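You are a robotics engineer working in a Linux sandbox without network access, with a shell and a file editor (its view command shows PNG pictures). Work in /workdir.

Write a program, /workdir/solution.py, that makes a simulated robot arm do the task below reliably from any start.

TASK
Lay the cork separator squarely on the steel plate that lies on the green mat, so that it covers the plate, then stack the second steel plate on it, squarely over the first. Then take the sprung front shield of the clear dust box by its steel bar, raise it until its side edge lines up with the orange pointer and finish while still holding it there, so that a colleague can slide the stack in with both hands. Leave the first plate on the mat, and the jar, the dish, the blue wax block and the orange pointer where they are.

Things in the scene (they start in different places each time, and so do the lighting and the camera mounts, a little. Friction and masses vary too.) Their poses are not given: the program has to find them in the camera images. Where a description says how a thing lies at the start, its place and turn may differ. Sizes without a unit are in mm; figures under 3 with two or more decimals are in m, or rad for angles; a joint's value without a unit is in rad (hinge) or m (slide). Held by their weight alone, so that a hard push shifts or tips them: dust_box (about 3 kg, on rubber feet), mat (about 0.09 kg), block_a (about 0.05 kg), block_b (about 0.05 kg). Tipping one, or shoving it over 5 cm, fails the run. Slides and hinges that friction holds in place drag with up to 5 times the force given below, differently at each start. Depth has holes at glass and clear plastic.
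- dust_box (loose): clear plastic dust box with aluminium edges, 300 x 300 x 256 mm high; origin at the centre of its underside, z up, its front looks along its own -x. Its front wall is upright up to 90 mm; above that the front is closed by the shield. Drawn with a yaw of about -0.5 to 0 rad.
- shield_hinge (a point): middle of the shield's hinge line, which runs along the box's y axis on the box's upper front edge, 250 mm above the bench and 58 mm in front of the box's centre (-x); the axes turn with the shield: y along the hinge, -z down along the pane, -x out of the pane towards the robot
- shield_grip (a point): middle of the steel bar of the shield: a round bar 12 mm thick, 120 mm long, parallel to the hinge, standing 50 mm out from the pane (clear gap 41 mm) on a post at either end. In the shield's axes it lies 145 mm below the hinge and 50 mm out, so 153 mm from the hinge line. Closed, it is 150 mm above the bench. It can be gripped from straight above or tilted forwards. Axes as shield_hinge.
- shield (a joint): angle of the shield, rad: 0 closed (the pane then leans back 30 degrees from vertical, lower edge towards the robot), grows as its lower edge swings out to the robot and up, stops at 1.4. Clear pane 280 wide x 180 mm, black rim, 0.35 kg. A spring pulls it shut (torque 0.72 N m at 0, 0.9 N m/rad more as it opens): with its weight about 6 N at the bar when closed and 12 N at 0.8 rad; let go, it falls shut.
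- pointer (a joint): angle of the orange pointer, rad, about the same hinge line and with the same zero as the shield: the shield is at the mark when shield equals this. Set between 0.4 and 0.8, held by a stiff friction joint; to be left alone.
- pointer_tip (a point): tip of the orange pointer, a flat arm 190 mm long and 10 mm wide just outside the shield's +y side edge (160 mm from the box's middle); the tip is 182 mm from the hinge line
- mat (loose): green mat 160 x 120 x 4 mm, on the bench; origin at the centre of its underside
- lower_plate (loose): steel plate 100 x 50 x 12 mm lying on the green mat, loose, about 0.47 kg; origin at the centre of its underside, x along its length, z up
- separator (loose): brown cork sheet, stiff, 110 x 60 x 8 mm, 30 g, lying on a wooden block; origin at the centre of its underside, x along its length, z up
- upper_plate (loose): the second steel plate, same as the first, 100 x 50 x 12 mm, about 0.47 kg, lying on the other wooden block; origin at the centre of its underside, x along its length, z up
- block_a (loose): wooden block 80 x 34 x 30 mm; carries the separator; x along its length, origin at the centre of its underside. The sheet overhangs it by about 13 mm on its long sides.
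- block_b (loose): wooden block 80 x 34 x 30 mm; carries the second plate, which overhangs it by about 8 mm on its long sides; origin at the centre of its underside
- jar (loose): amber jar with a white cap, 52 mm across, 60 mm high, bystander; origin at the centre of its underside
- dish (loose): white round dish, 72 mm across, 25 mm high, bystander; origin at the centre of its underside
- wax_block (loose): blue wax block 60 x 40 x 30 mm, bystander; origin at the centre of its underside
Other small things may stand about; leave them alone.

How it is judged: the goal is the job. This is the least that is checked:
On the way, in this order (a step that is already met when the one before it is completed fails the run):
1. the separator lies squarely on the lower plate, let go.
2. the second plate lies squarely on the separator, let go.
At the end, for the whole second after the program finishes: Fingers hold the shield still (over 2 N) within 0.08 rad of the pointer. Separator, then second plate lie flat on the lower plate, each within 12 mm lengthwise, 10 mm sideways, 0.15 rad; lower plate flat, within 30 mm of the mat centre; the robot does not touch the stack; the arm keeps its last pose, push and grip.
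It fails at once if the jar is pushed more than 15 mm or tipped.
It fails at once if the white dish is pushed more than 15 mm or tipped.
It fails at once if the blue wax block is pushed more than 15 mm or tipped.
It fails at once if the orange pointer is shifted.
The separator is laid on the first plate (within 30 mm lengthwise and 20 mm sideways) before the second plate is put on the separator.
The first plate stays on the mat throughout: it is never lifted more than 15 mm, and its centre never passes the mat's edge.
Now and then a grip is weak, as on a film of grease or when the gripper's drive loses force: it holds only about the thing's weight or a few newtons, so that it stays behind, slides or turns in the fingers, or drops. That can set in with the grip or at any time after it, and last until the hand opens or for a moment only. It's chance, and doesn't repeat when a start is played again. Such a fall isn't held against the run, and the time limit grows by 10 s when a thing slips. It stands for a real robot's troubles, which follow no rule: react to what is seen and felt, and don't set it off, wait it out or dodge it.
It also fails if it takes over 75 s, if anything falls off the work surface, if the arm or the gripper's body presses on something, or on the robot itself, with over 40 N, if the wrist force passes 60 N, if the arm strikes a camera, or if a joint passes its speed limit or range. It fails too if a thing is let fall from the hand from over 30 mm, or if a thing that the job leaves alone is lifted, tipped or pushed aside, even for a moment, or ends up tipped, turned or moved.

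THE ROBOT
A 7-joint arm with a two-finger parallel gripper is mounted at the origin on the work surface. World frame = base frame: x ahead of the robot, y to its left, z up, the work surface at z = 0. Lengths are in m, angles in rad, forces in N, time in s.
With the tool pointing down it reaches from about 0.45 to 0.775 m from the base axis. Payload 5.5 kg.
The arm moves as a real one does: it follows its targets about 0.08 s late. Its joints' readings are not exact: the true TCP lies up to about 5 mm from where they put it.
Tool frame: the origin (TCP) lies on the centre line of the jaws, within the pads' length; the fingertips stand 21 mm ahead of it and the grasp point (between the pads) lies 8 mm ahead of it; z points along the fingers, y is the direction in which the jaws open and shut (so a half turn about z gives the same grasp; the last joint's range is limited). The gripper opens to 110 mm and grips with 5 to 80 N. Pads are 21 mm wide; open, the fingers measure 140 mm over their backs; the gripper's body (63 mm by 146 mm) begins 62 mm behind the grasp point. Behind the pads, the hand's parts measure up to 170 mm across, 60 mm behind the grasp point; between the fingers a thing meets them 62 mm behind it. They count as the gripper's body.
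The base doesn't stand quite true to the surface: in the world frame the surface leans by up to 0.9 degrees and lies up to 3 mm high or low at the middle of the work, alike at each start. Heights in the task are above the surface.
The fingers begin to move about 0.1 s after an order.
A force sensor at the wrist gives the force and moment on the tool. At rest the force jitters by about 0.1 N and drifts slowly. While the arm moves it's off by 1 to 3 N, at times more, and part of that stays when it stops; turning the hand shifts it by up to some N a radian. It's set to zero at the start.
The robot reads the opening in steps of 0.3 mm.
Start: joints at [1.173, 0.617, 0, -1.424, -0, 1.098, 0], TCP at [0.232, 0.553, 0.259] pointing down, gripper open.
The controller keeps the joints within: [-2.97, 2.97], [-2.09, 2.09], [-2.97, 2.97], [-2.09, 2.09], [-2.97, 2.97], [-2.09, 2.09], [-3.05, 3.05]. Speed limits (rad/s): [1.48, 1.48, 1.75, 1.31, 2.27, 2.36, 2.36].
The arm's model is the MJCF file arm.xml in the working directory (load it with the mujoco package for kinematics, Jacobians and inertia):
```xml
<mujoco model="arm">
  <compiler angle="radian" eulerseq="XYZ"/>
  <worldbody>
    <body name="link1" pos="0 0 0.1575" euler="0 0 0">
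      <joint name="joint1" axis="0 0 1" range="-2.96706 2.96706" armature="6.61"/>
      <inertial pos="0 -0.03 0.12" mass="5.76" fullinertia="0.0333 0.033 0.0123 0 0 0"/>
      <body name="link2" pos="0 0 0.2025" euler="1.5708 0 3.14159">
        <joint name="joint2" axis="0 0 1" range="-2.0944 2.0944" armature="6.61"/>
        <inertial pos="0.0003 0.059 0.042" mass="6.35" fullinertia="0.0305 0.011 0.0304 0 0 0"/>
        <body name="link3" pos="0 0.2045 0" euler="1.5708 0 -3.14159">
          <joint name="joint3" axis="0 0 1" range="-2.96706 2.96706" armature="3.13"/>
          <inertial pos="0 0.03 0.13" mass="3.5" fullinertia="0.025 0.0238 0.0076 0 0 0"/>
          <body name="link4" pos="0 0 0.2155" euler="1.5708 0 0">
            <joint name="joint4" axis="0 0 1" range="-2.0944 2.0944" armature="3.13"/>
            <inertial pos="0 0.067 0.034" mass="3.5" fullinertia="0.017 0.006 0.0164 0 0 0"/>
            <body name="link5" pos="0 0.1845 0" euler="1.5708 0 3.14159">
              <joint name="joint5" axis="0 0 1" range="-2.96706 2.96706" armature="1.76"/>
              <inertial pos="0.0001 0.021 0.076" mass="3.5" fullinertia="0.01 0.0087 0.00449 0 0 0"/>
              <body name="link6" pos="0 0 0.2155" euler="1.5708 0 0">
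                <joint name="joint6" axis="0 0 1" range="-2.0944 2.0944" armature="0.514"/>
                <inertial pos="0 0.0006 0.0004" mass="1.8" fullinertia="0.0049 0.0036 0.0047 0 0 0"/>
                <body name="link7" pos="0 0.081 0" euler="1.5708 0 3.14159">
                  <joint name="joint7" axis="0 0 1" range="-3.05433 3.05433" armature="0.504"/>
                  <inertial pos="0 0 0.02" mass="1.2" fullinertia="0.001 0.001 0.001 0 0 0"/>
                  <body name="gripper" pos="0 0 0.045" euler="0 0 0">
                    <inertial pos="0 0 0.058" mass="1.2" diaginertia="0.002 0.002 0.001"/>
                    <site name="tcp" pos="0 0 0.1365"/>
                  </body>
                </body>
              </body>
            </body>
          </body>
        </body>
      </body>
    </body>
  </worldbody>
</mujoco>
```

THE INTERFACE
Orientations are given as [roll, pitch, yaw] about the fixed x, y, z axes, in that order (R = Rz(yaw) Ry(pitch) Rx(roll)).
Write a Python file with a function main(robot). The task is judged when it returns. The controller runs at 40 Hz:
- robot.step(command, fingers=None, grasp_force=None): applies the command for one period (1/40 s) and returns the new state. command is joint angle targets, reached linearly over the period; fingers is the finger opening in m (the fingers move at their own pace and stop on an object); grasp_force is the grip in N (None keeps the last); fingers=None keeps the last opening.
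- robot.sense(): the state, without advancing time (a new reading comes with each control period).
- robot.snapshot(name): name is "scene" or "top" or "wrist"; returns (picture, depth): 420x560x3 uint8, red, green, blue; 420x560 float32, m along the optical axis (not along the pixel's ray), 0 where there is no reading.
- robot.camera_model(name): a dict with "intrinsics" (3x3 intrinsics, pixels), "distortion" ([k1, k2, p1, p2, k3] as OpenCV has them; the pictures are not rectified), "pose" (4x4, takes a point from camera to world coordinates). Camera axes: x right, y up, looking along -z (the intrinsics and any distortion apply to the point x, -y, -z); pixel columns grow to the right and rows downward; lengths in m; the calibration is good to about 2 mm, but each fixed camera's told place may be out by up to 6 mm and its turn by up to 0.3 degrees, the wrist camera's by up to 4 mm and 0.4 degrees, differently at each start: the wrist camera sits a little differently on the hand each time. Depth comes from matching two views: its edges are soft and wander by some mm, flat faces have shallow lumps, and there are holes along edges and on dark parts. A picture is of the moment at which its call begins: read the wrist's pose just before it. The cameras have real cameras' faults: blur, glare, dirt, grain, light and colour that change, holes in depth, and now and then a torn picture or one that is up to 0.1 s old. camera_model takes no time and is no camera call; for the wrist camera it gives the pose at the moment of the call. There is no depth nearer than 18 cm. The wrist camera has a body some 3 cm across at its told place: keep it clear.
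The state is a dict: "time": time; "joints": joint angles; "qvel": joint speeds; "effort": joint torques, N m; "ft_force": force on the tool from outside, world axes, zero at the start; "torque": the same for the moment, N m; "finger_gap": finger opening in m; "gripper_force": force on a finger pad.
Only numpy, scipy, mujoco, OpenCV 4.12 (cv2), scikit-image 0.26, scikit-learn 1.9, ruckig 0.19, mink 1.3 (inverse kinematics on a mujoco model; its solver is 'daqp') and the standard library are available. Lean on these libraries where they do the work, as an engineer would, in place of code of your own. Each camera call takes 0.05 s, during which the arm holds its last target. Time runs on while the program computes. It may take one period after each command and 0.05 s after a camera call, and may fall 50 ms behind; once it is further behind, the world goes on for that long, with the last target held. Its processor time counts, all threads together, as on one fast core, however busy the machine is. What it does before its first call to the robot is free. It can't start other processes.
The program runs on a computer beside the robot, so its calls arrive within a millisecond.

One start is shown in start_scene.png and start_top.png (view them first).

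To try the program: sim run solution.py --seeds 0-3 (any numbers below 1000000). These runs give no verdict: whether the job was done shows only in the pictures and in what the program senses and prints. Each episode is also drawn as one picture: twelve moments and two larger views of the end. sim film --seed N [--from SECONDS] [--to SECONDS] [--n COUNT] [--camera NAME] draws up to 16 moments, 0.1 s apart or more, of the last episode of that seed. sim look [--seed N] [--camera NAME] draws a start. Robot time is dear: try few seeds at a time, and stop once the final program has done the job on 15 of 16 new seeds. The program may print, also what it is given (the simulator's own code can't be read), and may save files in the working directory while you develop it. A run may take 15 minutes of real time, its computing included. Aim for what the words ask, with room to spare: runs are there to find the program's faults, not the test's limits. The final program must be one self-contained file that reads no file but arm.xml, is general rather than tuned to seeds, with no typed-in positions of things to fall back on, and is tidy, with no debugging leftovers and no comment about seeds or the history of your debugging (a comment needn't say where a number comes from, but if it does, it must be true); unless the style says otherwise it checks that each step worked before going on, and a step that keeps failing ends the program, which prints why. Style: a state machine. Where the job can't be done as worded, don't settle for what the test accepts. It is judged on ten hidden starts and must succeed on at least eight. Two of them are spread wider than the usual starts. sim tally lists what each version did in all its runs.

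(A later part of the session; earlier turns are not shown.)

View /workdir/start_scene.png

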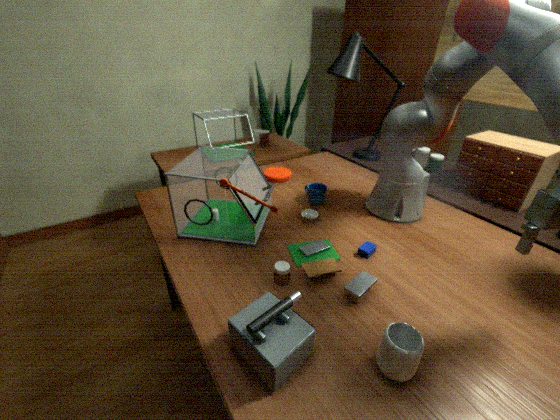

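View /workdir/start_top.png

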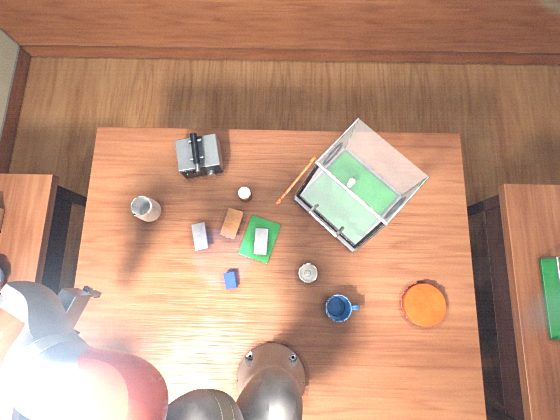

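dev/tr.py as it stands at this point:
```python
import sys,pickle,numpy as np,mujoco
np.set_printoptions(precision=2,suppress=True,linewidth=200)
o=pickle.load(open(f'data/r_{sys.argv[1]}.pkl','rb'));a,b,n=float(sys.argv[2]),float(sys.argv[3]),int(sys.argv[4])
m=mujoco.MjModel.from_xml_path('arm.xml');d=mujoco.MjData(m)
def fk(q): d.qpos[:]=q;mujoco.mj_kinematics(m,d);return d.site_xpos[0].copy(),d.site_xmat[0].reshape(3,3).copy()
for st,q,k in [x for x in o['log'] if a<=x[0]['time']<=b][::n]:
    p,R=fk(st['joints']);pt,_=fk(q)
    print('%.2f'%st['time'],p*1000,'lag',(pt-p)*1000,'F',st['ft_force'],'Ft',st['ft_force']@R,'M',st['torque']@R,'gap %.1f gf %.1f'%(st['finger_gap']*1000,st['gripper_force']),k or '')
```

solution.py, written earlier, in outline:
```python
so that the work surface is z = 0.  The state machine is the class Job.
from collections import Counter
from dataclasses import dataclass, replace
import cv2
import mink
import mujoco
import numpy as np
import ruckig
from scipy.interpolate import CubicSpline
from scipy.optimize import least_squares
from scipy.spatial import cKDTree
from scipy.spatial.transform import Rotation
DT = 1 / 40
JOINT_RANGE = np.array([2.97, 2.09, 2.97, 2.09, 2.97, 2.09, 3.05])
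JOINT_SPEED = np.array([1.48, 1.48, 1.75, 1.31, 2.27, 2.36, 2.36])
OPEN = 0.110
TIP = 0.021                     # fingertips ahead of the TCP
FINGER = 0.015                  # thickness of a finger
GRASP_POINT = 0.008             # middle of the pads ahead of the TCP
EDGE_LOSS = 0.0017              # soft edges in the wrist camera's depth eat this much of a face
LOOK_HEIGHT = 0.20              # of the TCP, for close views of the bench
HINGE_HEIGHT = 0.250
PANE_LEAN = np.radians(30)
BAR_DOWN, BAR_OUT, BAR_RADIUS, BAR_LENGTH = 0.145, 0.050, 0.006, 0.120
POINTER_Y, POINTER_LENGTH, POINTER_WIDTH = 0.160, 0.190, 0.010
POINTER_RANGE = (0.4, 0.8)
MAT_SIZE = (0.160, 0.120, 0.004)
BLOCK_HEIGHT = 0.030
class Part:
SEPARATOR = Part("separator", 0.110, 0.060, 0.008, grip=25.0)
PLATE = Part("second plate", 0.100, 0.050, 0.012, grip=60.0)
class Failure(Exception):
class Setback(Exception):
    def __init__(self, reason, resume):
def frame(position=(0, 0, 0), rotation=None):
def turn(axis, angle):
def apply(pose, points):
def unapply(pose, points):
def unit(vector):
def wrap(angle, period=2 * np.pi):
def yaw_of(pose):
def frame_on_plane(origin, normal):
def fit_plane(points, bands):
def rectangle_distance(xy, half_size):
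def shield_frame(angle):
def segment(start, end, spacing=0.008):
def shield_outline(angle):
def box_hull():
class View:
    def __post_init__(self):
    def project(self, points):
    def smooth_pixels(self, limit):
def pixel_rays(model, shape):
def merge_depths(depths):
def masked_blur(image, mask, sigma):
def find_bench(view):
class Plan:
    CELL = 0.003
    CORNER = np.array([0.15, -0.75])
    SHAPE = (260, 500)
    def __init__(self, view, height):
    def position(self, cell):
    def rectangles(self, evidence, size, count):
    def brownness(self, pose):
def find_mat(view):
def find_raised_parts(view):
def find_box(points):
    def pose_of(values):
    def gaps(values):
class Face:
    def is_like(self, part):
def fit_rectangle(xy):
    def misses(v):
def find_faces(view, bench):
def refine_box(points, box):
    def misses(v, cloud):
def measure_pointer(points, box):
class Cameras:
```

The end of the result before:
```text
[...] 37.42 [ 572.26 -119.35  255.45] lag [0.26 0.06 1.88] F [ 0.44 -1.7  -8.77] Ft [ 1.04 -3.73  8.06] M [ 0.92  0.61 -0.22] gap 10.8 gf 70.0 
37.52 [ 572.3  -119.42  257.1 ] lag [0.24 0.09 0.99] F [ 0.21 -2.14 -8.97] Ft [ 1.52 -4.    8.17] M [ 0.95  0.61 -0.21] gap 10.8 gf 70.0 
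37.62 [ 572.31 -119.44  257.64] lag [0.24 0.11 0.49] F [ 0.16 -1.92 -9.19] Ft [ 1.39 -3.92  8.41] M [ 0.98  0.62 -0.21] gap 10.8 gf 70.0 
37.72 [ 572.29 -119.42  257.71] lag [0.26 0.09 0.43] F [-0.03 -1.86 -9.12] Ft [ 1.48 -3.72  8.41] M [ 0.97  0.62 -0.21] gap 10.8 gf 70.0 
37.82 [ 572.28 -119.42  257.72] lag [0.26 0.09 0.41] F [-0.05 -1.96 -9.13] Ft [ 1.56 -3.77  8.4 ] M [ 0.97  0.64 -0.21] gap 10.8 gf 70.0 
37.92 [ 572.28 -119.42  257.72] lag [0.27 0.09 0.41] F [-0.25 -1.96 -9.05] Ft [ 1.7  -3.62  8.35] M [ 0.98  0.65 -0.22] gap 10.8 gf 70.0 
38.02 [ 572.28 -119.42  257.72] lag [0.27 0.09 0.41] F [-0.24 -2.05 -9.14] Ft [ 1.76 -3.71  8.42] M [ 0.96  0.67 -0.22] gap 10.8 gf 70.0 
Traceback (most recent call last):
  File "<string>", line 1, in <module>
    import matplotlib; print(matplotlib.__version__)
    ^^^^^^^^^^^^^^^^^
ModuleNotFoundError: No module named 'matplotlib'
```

```bash
cd /workdir; cat > dev/end.py <<'E'
import sys,pickle,numpy as np,cv2
sys.path.insert(0,'.')
import solution as S
rows=[]
for key in sys.argv[1:]:
    o=pickle.load(open(f'data/r_{key}.pkl','rb'))
    vs=[v for v in o['views'] if v[0]=='scene']
    if not vs: continue
    n,t,p,d,K,cam=vs[-1]
    v=S.View(p,d,S.pixel_rays(dict(intrinsics=K,distortion=np.zeros(5)),d.shape),K,cam)
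    c=v.project(S.apply(o['box'],np.array([-.09,.08,-.04])))[0].astype(int); x0,y0=c[0]-55,c[1]-45; Z=6
    a=cv2.resize(p[y0:y0+90,x0:x0+110,::-1],None,fx=Z,fy=Z,interpolation=cv2.INTER_CUBIC); b=a.copy()
    F=o['box']@S.shield_frame(o['pointer'])
    for pts,col in((S.apply(o['box'],S.shield_outline(o['pointer'])),(255,255,0)),(S.apply(F,S.segment((0,.16,0),(0,.16,-.19))),(255,0,255))):
        for u in v.project(pts)[0]: cv2.circle(b,(int((u[0]-x0+.5)*Z),int((u[1]-y0+.5)*Z)),2,col,-1)
    L=S.unapply(o['box'],v.points)[y0:y0+90,x0:x0+110]
    z=cv2.applyColorMap(np.clip((np.nan_to_num(L[...,1])+.2)/.4*255,0,255).astype(np.uint8),cv2.COLORMAP_TURBO); z[np.isnan(L[...,1])]=0
    rows.append(np.hstack([a,b,cv2.resize(z,None,fx=Z,fy=Z,interpolation=0)]))
cv2.imwrite('pics/a.png',np.vstack(rows))
E
python dev/end.py 33314; sim run dev/log.py --seeds 1-4
```

View /workdir/pics/a.png

```text
seed 1: ran (37.57 s, 0.34 s of it while the program computed)
  peaks (forces smoothed over 0.04 s; joint_speed as a share of its limit): {'wrist_N': 29.87, 'joint_speed': 0.8}
  printed:
    [  8.1 s] wrist camera corrected by [ 2.3  0.4 -1.1] mm
    [ 18.7 s] the separator lies on the first plate, off by 0.2 mm lengthwise, 0.1 mm sideways, 0.003 rad
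    [ 28.4 s] the second plate lies on the separator, off by 0.4 mm lengthwise, 0.1 mm sideways, 0.007 rad
    [ 30.4 s] the pointer stands at 0.518 rad
    [ 36.1 s] done: the shield is held at the pointer
    31569 survey@0.0 calibrate@0.0 measure_base@8.1 locate_part@9.5 pick@11.0 carry@13.5 release@17.0 inspect_stack@18.2 locate_part@18.7 pick@20.5 carry@23.1 release@26.7 inspect_stack@27.9 measure_shield@28.4 grip_bar@30.4 raise_shield@33.6 check_hold@35.7
seed 2: ran (43.9 s, 0.35 s of it while the program computed)
  peaks (forces smoothed over 0.04 s; joint_speed as a share of its limit): {'wrist_N': 16.55, 'joint_speed': 0.8}
  printed:
    [  8.0 s] wrist camera corrected by [-1.5  1.1  2.2] mm
    [ 17.9 s] the separator lies on the first plate, off by 0.3 mm lengthwise, 0.1 mm sideways, 0.005 rad
    [ 23.4 s] carry: the second plate slipped from the fingers
    [ 25.0 s] the separator lies on the first plate, off by 0.6 mm lengthwise, 0.1 mm sideways, 0.004 rad
    [ 34.7 s] the second plate lies on the separator, off by 0.1 mm lengthwise, 0.2 mm sideways, 0.005 rad
    [ 36.3 s] the pointer stands at 0.631 rad
    [ 42.5 s] done: the shield is held at the pointer
    32713 survey@0.0 calibrate@0.0 measure_base@8.0 locate_part@9.2 pick@10.4 carry@13.0 release@16.2 inspect_stack@17.5 locate_part@17.9 pick@19.6 carry@22.2 inspect_stack@23.4 locate_part@25.0 pick@26.7 carry@29.2 release@33.0 inspect_stack@34.2 measure_shield@34.7 grip_bar@36.3 raise_shield@39.6 check_hold@42.0
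seed 3: ran (8.68 s, 0.36 s of it while the program computed)
  peaks (forces smoothed over 0.04 s; joint_speed as a share of its limit): {'wrist_N': 24.88, 'joint_speed': 0.8}
  printed:
    stopped the hand ran into something
    34016 survey@0.0 calibrate@0.0
seed 4: ran (37.58 s, 0.36 s of it while the program computed)
  peaks (forces smoothed over 0.04 s; joint_speed as a share of its limit): {'wrist_N': 16.83, 'joint_speed': 0.8}
  printed:
    [  8.2 s] wrist camera corrected by [-0.4 -2.8  1.8] mm
    [ 18.3 s] the separator lies on the first plate, off by 0.2 mm lengthwise, 0.1 mm sideways, 0.005 rad
    [ 27.6 s] the second plate lies on the separator, off by 0.1 mm lengthwise, 0.0 mm sideways, 0.002 rad
    [ 29.9 s] the pointer stands at 0.647 rad
    [ 36.1 s] done: the shield is held at the pointer
    31675 survey@0.0 calibrate@0.0 measure_base@8.2 locate_part@9.4 pick@10.7 carry@13.3 release@16.6 inspect_stack@17.8 locate_part@18.3 pick@19.8 carry@22.4 release@26.0 inspect_stack@27.1 measure_shield@27.6 grip_bar@29.9 raise_shield@33.3 check_hold@35.7
seed 1 drawn, picture: /workdir/pics/film_11_1.png
seed 2 drawn, picture: /workdir/pics/film_11_2.png
seed 3 drawn, picture: /workdir/pics/film_11_3.png
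seed 4 drawn, picture: /workdir/pics/film_11_4.png
4 run
```

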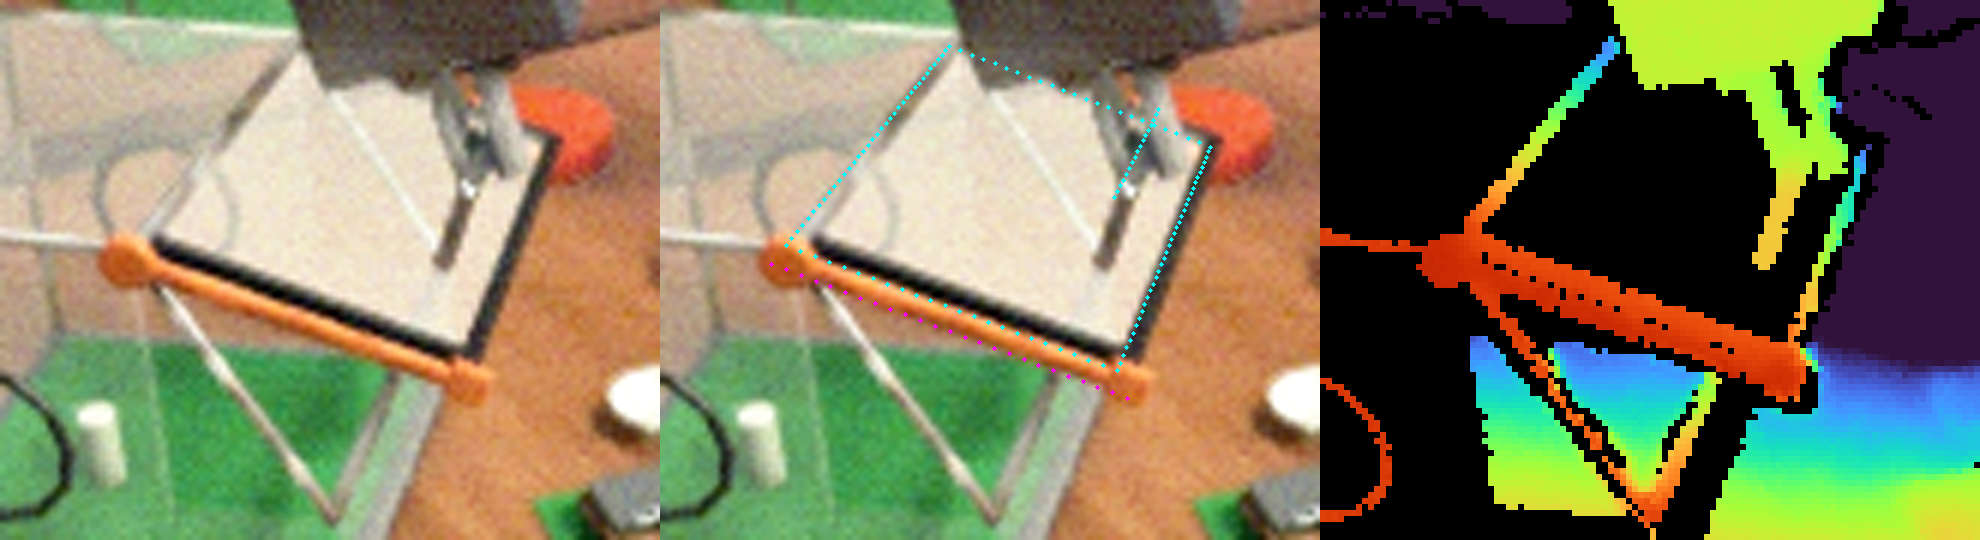

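```bash
cd /workdir; python dev/tr.py 34016 6.9 8 1; echo; python dev/tr.py 32713 21.9 23 1; echo;  python dev/tr.py 31569 26.4 26.9 1; python dev/end.py 31569 32713 31675
```

View /workdir/pics/a.png

View /workdir/pics/film_11_1.png

```text
6.91 [425.13 280.06  65.67] lag [-0.    0.   -0.89] F [ 0.09 -2.48 -0.11] Ft [-0.94 -2.3   0.1 ] M [ 0.04 -0.03 -0.02] gap 9.9 gf 0.0 
6.93 [425.14 280.07  65.37] lag [-0.01 -0.   -0.89] F [ 0.07 -2.35 -0.24] Ft [-0.88 -2.19  0.22] M [ 0.04 -0.03 -0.02] gap 9.9 gf 0.0 
6.96 [425.13 280.06  65.07] lag [-0.    0.   -0.89] F [-0.07 -2.18 -0.12] Ft [-0.68 -2.07  0.1 ] M [ 0.03 -0.03 -0.02] gap 9.9 gf 0.0 
6.98 [425.13 280.06  64.77] lag [-0.01  0.01 -0.89] F [-0.01 -2.22 -0.26] Ft [-0.75 -2.08  0.25] M [ 0.03 -0.03 -0.02] gap 9.9 gf 0.0 
7.01 [425.13 280.06  64.47] lag [-0.    0.   -0.89] F [ 0.16 -2.54 -0.27] Ft [-1.02 -2.34  0.26] M [ 0.04 -0.03 -0.01] gap 9.9 gf 0.0 
7.03 [425.13 280.07  64.17] lag [-0.    0.   -0.89] F [-0.05 -2.7  -0.33] Ft [-0.88 -2.55  0.32] M [ 0.03 -0.03 -0.01] gap 9.9 gf 0.0 
7.06 [425.13 280.06  63.87] lag [-0.    0.01 -0.89] F [ 0.12 -2.56 -0.04] Ft [-0.99 -2.36  0.02] M [ 0.04 -0.03 -0.02] gap 9.9 gf 0.0 
7.08 [425.13 280.07  63.57] lag [-0.01  0.   -0.9 ] F [-0.1  -2.69  1.3 ] Ft [-0.83 -2.56 -1.31] M [-0.02 -0.01 -0.01] gap 9.9 gf 0.9 
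7.11 [425.16 280.12  63.32] lag [-0.04 -0.04 -0.95] F [-2.68 -3.04 18.74] Ft [  1.57  -3.7  -18.75] M [ 0.17  0.47 -0.04] gap 9.9 gf 9.6 
7.13 [425.19 280.17  63.2 ] lag [-0.03 -0.05  0.12] F [-6.07 -6.48 33.48] Ft [  3.65  -8.02 -33.49] M [ 1.02  0.91 -0.02] gap 9.9 gf 17.1 
7.16 [425.19 280.17  63.24] lag [-0.04 -0.05  0.08] F [-5.33 -5.87 26.65] Ft [  3.13  -7.22 -26.66] M [ 0.84  0.78 -0.03] gap 9.9 gf 13.6 
7.18 [425.19 280.16  63.37] lag [-0.03 -0.05 -0.02] F [-3.54 -3.89 14.58] Ft [  2.07  -4.81 -14.59] M [ 0.41  0.56 -0.03] gap 9.9 gf 7.4 
7.21 [425.2  280.2   63.45] lag [-0.04 -0.09  0.12] F [-2.47 -3.04  9.38] Ft [ 1.33 -3.66 -9.39] M [ 0.23  0.41 -0.03] gap 9.9 gf 4.7 
7.23 [425.2  280.2   63.51] lag [-0.05 -0.11  0.65] F [-1.31 -2.87  4.87] Ft [ 0.27 -3.12 -4.88] M [ 0.11  0.23 -0.03] gap 9.9 gf 2.6 
7.26 [425.17 280.17  63.65] lag [-0.03 -0.13  1.67] F [ 0.04 -2.73 -0.94] Ft [-0.98 -2.56  0.93] M [ 0.06 -0.03 -0.02] gap 9.9 gf 0.1 
7.28 [425.14 280.11  64.  ] lag [-0.02 -0.14  3.19] F [ 0.26 -2.76 -1.71] Ft [-1.2  -2.51  1.7 ] M [ 0.04 -0.04 -0.02] gap 9.9 gf 0.0 
7.31 [425.09 280.01  64.76] lag [-0.   -0.14  5.06] F [-0.13 -2.88 -2.71] Ft [-0.87 -2.76  2.69] M [ 0.03 -0.04 -0.02] gap 9.9 gf 0.0 
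7.33 [425.02 279.92  66.06] lag [ 0.03 -0.17  7.13] F [-0.56 -2.8  -2.48] Ft [-0.45 -2.83  2.47] M [ 0.03 -0.03 -0.03] gap 9.9 gf 0.0 
7.36 [424.96 279.82  68.01] lag [ 0.05 -0.23  9.3 ] F [-0.11 -2.51 -3.17] Ft [-0.77 -2.41  3.16] M [ 0.03 -0.02 -0.02] gap 9.9 gf 0.0 
7.38 [424.88 279.7   70.57] lag [ 0.07  0.12 -2.56] F [-2.11 -3.66  0.1 ] Ft [ 0.73 -4.16 -0.11] M [ 0.18  0.1  -0.02] gap 9.9 gf 0.0 

21.90 [390.56 312.73  58.23] lag [0.03 0.03 0.  ] F [-1.86 -1.56 -0.05] Ft [ 1.93 -1.48  0.03] M [-0.   -0.02 -0.02] gap 74.0 gf 0.0 {'fingers': 0.0, 'grasp_force': 60.0}
21.93 [390.58 312.74  58.23] lag [0.02 0.02 0.01] F [-1.88 -1.44  0.03] Ft [ 1.95 -1.36 -0.05] M [-0.   -0.02 -0.02] gap 74.0 gf 0.0 
21.95 [390.58 312.74  58.22] lag [0.02 0.02 0.02] F [-1.79 -1.51  0.01] Ft [ 1.86 -1.43 -0.03] M [ 0.   -0.02 -0.02] gap 74.0 gf 0.0 
21.98 [390.59 312.75  58.22] lag [0.01 0.01 0.02] F [-1.81 -1.57  0.14] Ft [ 1.88 -1.49 -0.16] M [ 0.   -0.01 -0.03] gap 74.0 gf 0.0 
22.00 [390.58 312.75  58.22] lag [0.01 0.01 0.02] F [-1.81 -1.53  0.14] Ft [ 1.88 -1.45 -0.16] M [ 0.01 -0.01 -0.03] gap 70.9 gf 0.0 
22.02 [390.6  312.76  58.23] lag [0.   0.   0.01] F [-1.94 -1.63  0.17] Ft [ 2.01 -1.54 -0.19] M [-0.   -0.02 -0.03] gap 64.9 gf 0.0 
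22.05 [390.6  312.76  58.23] lag [ 0. -0.  0.] F [-1.7  -1.62  0.05] Ft [ 1.77 -1.54 -0.07] M [ 0.   -0.02 -0.03] gap 57.1 gf 0.0 
22.07 [390.6  312.75  58.24] lag [0.   0.01 0.  ] F [-3.28  2.06  1.09] Ft [ 3.18  2.22 -1.09] M [-0.58  0.41  0.11] gap 49.7 gf 60.3 
22.10 [390.6  312.75  58.24] lag [-0.    0.01 -0.  ] F [-2.03 -1.59  0.09] Ft [ 2.1  -1.49 -0.11] M [-0.02  0.04 -0.02] gap 49.4 gf 60.0 
22.12 [390.6  312.75  58.24] lag [0.   0.01 0.  ] F [-1.89 -1.56  0.28] Ft [ 1.96 -1.47 -0.3 ] M [-0.01  0.   -0.01] gap 49.4 gf 60.0 
22.15 [390.6  312.76  58.24] lag [-0.    0.01 -0.  ] F [-1.86 -1.62  0.2 ] Ft [ 1.93 -1.53 -0.22] M [-0.   -0.01 -0.02] gap 49.4 gf 60.0 
22.18 [390.6  312.76  58.24] lag [ 0.    0.01 -0.  ] F [-1.73 -1.66  0.25] Ft [ 1.8  -1.58 -0.27] M [ 0.01 -0.01 -0.01] gap 49.4 gf 60.0 
22.20 [390.6  312.75  58.24] lag [-0.    0.01  0.  ] F [-1.96 -1.62  0.24] Ft [ 2.03 -1.53 -0.26] M [ 0.   -0.01 -0.01] gap 49.4 gf 60.0 
22.23 [390.6  312.76  58.24] lag [-0.    0.    0.02] F [-1.74 -1.65  0.16] Ft [ 1.81 -1.57 -0.19] M [ 0.01 -0.01 -0.02] gap 49.4 gf 60.0 
22.25 [390.59 312.75  58.24] lag [0.   0.01 0.16] F [-1.76 -1.6  -0.34] Ft [ 1.84 -1.52  0.32] M [-0.   -0.03 -0.01] gap 49.4 gf 60.0 
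22.27 [390.58 312.73  58.26] lag [0.02 0.02 0.54] F [-1.76 -1.61 -1.39] Ft [ 1.84 -1.54  1.37] M [-0.02 -0.03 -0.04] gap 49.7 gf 33.7 
22.30 [390.56 312.73  58.36] lag [0.03 0.02 1.21] F [-1.64 -1.37 -1.93] Ft [ 1.7  -1.32  1.91] M [-0.03 -0.03 -0.04] gap 50.0 gf 16.4 
22.32 [390.54 312.72  58.62] lag [0.03 0.01 2.2 ] F [-1.7  -1.36 -1.71] Ft [ 1.77 -1.29  1.69] M [-0.06 -0.04 -0.04] gap 50.0 gf 12.5 
22.35 [390.52 312.71  59.15] lag [0.05 0.01 3.42] F [-1.72 -0.81 -2.3 ] Ft [ 1.77 -0.75  2.29] M [-0.12 -0.03 -0.04] gap 50.0 gf 11.4 
22.38 [390.49 312.69  60.03] lag [0.07 0.01 4.7 ] F [-1.48 -1.11 -2.25] Ft [ 1.54 -1.07  2.23] M [-0.15 -0.02 -0.03] gap 50.0 gf 11.0 
22.40 [390.45 312.68  61.32] lag [ 0.09 -0.    5.87] F [-1.91 -1.09 -1.89] Ft [ 1.97 -1.01  1.88] M [-0.15 -0.01 -0.03] gap 50.0 gf 10.9 
22.43 [390.43 312.65  63.02] lag [ 0.1  -0.01  6.79] F [-2.15 -1.14 -2.2 ] Ft [ 2.21 -1.06  2.18] M [-0.14 -0.02 -0.03] gap 50.0 gf 10.9 
22.45 [390.42 312.64  65.09] lag [ 0.09 -0.02  7.4 ] F [-2.5  -1.04 -2.06] Ft [ 2.55 -0.95  2.04] M [-0.11 -0.02 -0.03] gap 49.7 gf 10.9 
22.48 [390.42 312.63  67.42] lag [ 0.08 -0.03  7.67] F [-2.14 -0.33 -1.65] Ft [ 2.16 -0.25  1.64] M [-0.2  -0.01 -0.02] gap 49.4 gf 10.7 
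22.50 [390.45 312.71  69.94] lag [ 0.03 -0.13  7.54] F [-2.99 -1.34 -0.57] Ft [ 3.05 -1.21  0.54] M [-0.01  0.03 -0.03] gap 33.1 gf 0.0 
22.52 [390.46 312.66  72.43] lag [-0.01  0.05 -2.48] F [-3.43 -2.09  2.78] Ft [ 3.51 -1.91 -2.81] M [ 0.08  0.11 -0.02] gap 19.6 gf 0.0 
22.55 [390.7  312.81  73.59] lag [-0.25 -0.1  -3.64] F [-0.44 -0.7  10.48] Ft [  0.43  -0.58 -10.49] M [-0.05 -0.11 -0.02] gap 11.6 gf 0.0 {'fingers': 0.07400000000000001}
22.57 [390.88 312.96  72.88] lag [-0.43 -0.26 -2.93] F [-1.03 -1.49  1.03] Ft [ 1.09 -1.43 -1.05] M [-0.03 -0.05 -0.03] gap 6.9 gf 0.0 
22.60 [390.76 312.9   71.75] lag [-0.31 -0.19 -1.77] F [-1.9  -2.15 -1.65] Ft [ 2.   -2.08  1.62] M [ 0.   -0.02 -0.02] gap 4.1 gf 0.0 
22.62 [390.59 312.8   70.91] lag [-0.14 -0.09 -0.72] F [-2.03 -1.8  -1.14] Ft [ 2.11 -1.72  1.11] M [ 0.01 -0.   -0.03] gap 2.5 gf 0.0 
22.65 [390.48 312.73  70.46] lag [-0.03 -0.02  0.33] F [-2.22 -1.51 -1.15] Ft [ 2.29 -1.42  1.12] M [ 0.02 -0.   -0.03] gap 5.5 gf 0.0 
22.68 [390.4  312.67  70.36] lag [0.04 0.02 1.59] F [-1.93 -1.44 -1.3 ] Ft [ 2.   -1.37  1.28] M [ 0.01 -0.01 -0.03] gap 11.6 gf 0.0 
22.70 [390.35 312.63  70.63] lag [0.07 0.04 3.19] F [-1.92 -1.2  -1.29] Ft [ 1.98 -1.13  1.27] M [-0.01 -0.02 -0.03] gap 19.3 gf 0.0 
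22.73 [390.33 312.61  71.36] lag [0.09 0.04 5.08] F [-2.1  -1.12 -1.92] Ft [ 2.15 -1.04  1.9 ] M [ 0.   -0.02 -0.03] gap 28.4 gf 0.0 
22.75 [390.28 312.57  72.66] lag [0.11 0.05 7.16] F [-2.44 -1.45 -2.34] Ft [ 2.51 -1.36  2.32] M [-0.   -0.02 -0.03] gap 37.8 gf 0.0 
22.77 [390.24 312.53  74.61] lag [0.13 0.05 9.33] F [-2.43 -1.56 -2.3 ] Ft [ 2.5  -1.47  2.28] M [ 0.01 -0.02 -0.03] gap 48.0 gf 0.0 
22.80 [390.2  312.48  77.27] lag [ 0.14  0.05 11.55] F [-2.54 -1.63 -2.68] Ft [ 2.62 -1.54  2.66] M [ 0.   -0.01 -0.03] gap 57.7 gf 0.0 
22.82 [390.17 312.45  80.66] lag [ 0.13  0.03 13.79] F [-1.73 -1.12 -2.93] Ft [ 1.79 -1.07  2.92] M [ 0.01 -0.02 -0.02] gap 64.3 gf 0.0 
22.85 [390.14 312.4   84.79] lag [ 0.13  0.02 16.03] F [-2.42 -1.15 -3.48] Ft [ 2.48 -1.07  3.46] M [ 0.01 -0.02 -0.03] gap 68.4 gf 0.0 
22.88 [390.13 312.35  89.67] lag [ 0.1  -0.   18.27] F [-2.42 -0.88 -2.89] Ft [ 2.46 -0.79  2.88] M [ 0.   -0.02 -0.03] gap 70.7 gf 0.0 
22.90 [390.1  312.31  95.31] lag [ 0.08 -0.03 20.41] F [-2.43 -2.16 -2.87] Ft [ 2.54 -2.08  2.85] M [-0.   -0.02 -0.03] gap 72.0 gf 0.0 
22.93 [390.09 312.26 101.68] lag [ 0.04 -0.06 22.29] F [-2.2  -1.94 -3.03] Ft [ 2.29 -1.86  3.01] M [ 0.   -0.02 -0.03] gap 72.9 gf 0.0 
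22.95 [390.08 312.21 108.73] lag [ 0.   -0.09 23.78] F [-2.5  -1.26 -3.9 ] Ft [ 2.56 -1.18  3.88] M [ 0.01 -0.02 -0.03] gap 73.4 gf 0.0 
22.98 [390.09 312.16 116.37] lag [-0.05 -0.12 24.77] F [-2.76 -2.22 -3.1 ] Ft [ 2.87 -2.12  3.07] M [ 0.01 -0.02 -0.03] gap 73.7 gf 0.0 
23.00 [390.08 312.14 124.45] lag [-0.1  -0.18 25.24] F [-3.35 -2.14 -1.13] Ft [ 3.45 -1.99  1.1 ] M [ 0.   -0.02 -0.03] gap 73.7 gf 0.0 

26.42 [434.55 178.59  53.22] lag [ 0.1   0.04 -0.66] F [-5.75 -0.76 -4.41] Ft [5.82 0.02 4.39] M [ 0.02  0.02 -0.03] gap 49.4 gf 60.0 
26.44 [434.55 178.59  52.97] lag [ 0.09  0.05 -0.66] F [-5.57 -0.69 -4.34] Ft [5.63 0.06 4.32] M [ 0.02  0.02 -0.03] gap 49.4 gf 60.0 
26.47 [434.55 178.59  52.72] lag [ 0.09  0.05 -0.66] F [-5.63 -0.46 -4.49] Ft [5.66 0.3  4.47] M [ 0.02  0.02 -0.02] gap 49.4 gf 60.0 
26.49 [434.54 178.59  52.47] lag [ 0.1   0.04 -0.66] F [-5.61 -0.66 -4.51] Ft [5.66 0.1  4.48] M [ 0.02  0.02 -0.02] gap 49.4 gf 60.0 
26.52 [434.55 178.6   52.22] lag [ 0.1   0.05 -0.66] F [-5.4  -0.69 -4.24] Ft [5.46 0.05 4.22] M [ 0.02  0.02 -0.03] gap 49.4 gf 60.0 
26.54 [434.54 178.59  51.97] lag [ 0.1   0.05 -0.66] F [-5.71 -0.76 -4.48] Ft [5.78 0.02 4.46] M [ 0.02  0.02 -0.03] gap 49.4 gf 60.0 
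26.57 [434.55 178.6   51.72] lag [ 0.1   0.05 -0.66] F [-5.54 -0.61 -4.43] Ft [5.59 0.14 4.41] M [ 0.02  0.02 -0.03] gap 49.4 gf 60.0 
26.59 [434.55 178.6   51.47] lag [ 0.1   0.05 -0.66] F [-5.73 -0.44 -4.48] Ft [5.75 0.34 4.46] M [ 0.02  0.02 -0.02] gap 49.4 gf 60.0 
26.62 [434.55 178.61  51.22] lag [ 0.1   0.04 -0.66] F [-5.48 -0.64 -4.53] Ft [5.53 0.1  4.51] M [ 0.02  0.02 -0.02] gap 49.4 gf 60.0 
26.64 [434.56 178.61  50.97] lag [ 0.09  0.05 -0.66] F [-5.52 -0.69 -4.03] Ft [5.58 0.06 4.  ] M [ 0.01  0.03 -0.03] gap 49.4 gf 60.0 
26.67 [434.56 178.61  50.72] lag [ 0.1   0.05 -0.66] F [-5.85 -0.78 -2.98] Ft [5.92 0.03 2.96] M [-0.01  0.04 -0.04] gap 49.4 gf 60.0 
26.69 [434.56 178.62  50.55] lag [ 0.09  0.04 -0.74] F [-11.27  -3.35  26.85] Ft [ 11.53  -1.42 -26.92] M [ 0.25  1.14 -0.03] gap 49.4 gf 60.0 
26.72 [434.57 178.62  50.48] lag [-0.01 -0.01  0.07] F [-13.76  -4.37  38.99] Ft [ 14.1   -1.96 -39.06] M [ 0.41  1.73 -0.03] gap 49.4 gf 60.0 
26.74 [434.56 178.62  50.52] lag [-0.   -0.    0.03] F [-12.46  -4.02  30.79] Ft [ 12.8   -1.88 -30.86] M [ 0.34  1.47 -0.04] gap 49.4 gf 60.0 {'fingers': 0.07400000000000001}
26.77 [434.53 178.61  50.61] lag [ 0.03  0.01 -0.06] F [-9.99 -2.79 15.4 ] Ft [ 10.23  -1.18 -15.44] M [ 0.19  0.92 -0.04] gap 49.4 gf 60.0 
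26.79 [434.53 178.6   50.65] lag [ 0.03  0.01 -0.1 ] F [-8.67 -2.12  9.83] Ft [ 8.85 -0.76 -9.87] M [ 0.12  0.65 -0.05] gap 49.4 gf 60.0 
26.82 [434.52 178.6   50.65] lag [ 0.04  0.02 -0.1 ] F [-8.17 -2.07  8.34] Ft [ 8.35 -0.8  -8.38] M [ 0.1   0.55 -0.03] gap 49.4 gf 60.0 
26.84 [434.56 178.59  50.64] lag [ 0.    0.02 -0.09] F [-5.7  -0.67 -0.04] Ft [5.74 0.15 0.02] M [ 0.    0.02 -0.03] gap 52.4 gf 0.0 
26.87 [434.58 178.61  50.61] lag [-0.02  0.   -0.06] F [-5.49 -0.92  0.13] Ft [ 5.57 -0.12 -0.15] M [ 0.02  0.02 -0.03] gap 58.5 gf 0.0 
26.89 [434.58 178.62  50.59] lag [-0.02 -0.   -0.04] F [-5.68 -0.81  0.08] Ft [ 5.74  0.01 -0.1 ] M [ 0.02  0.03 -0.03] gap 64.9 gf 0.0
```

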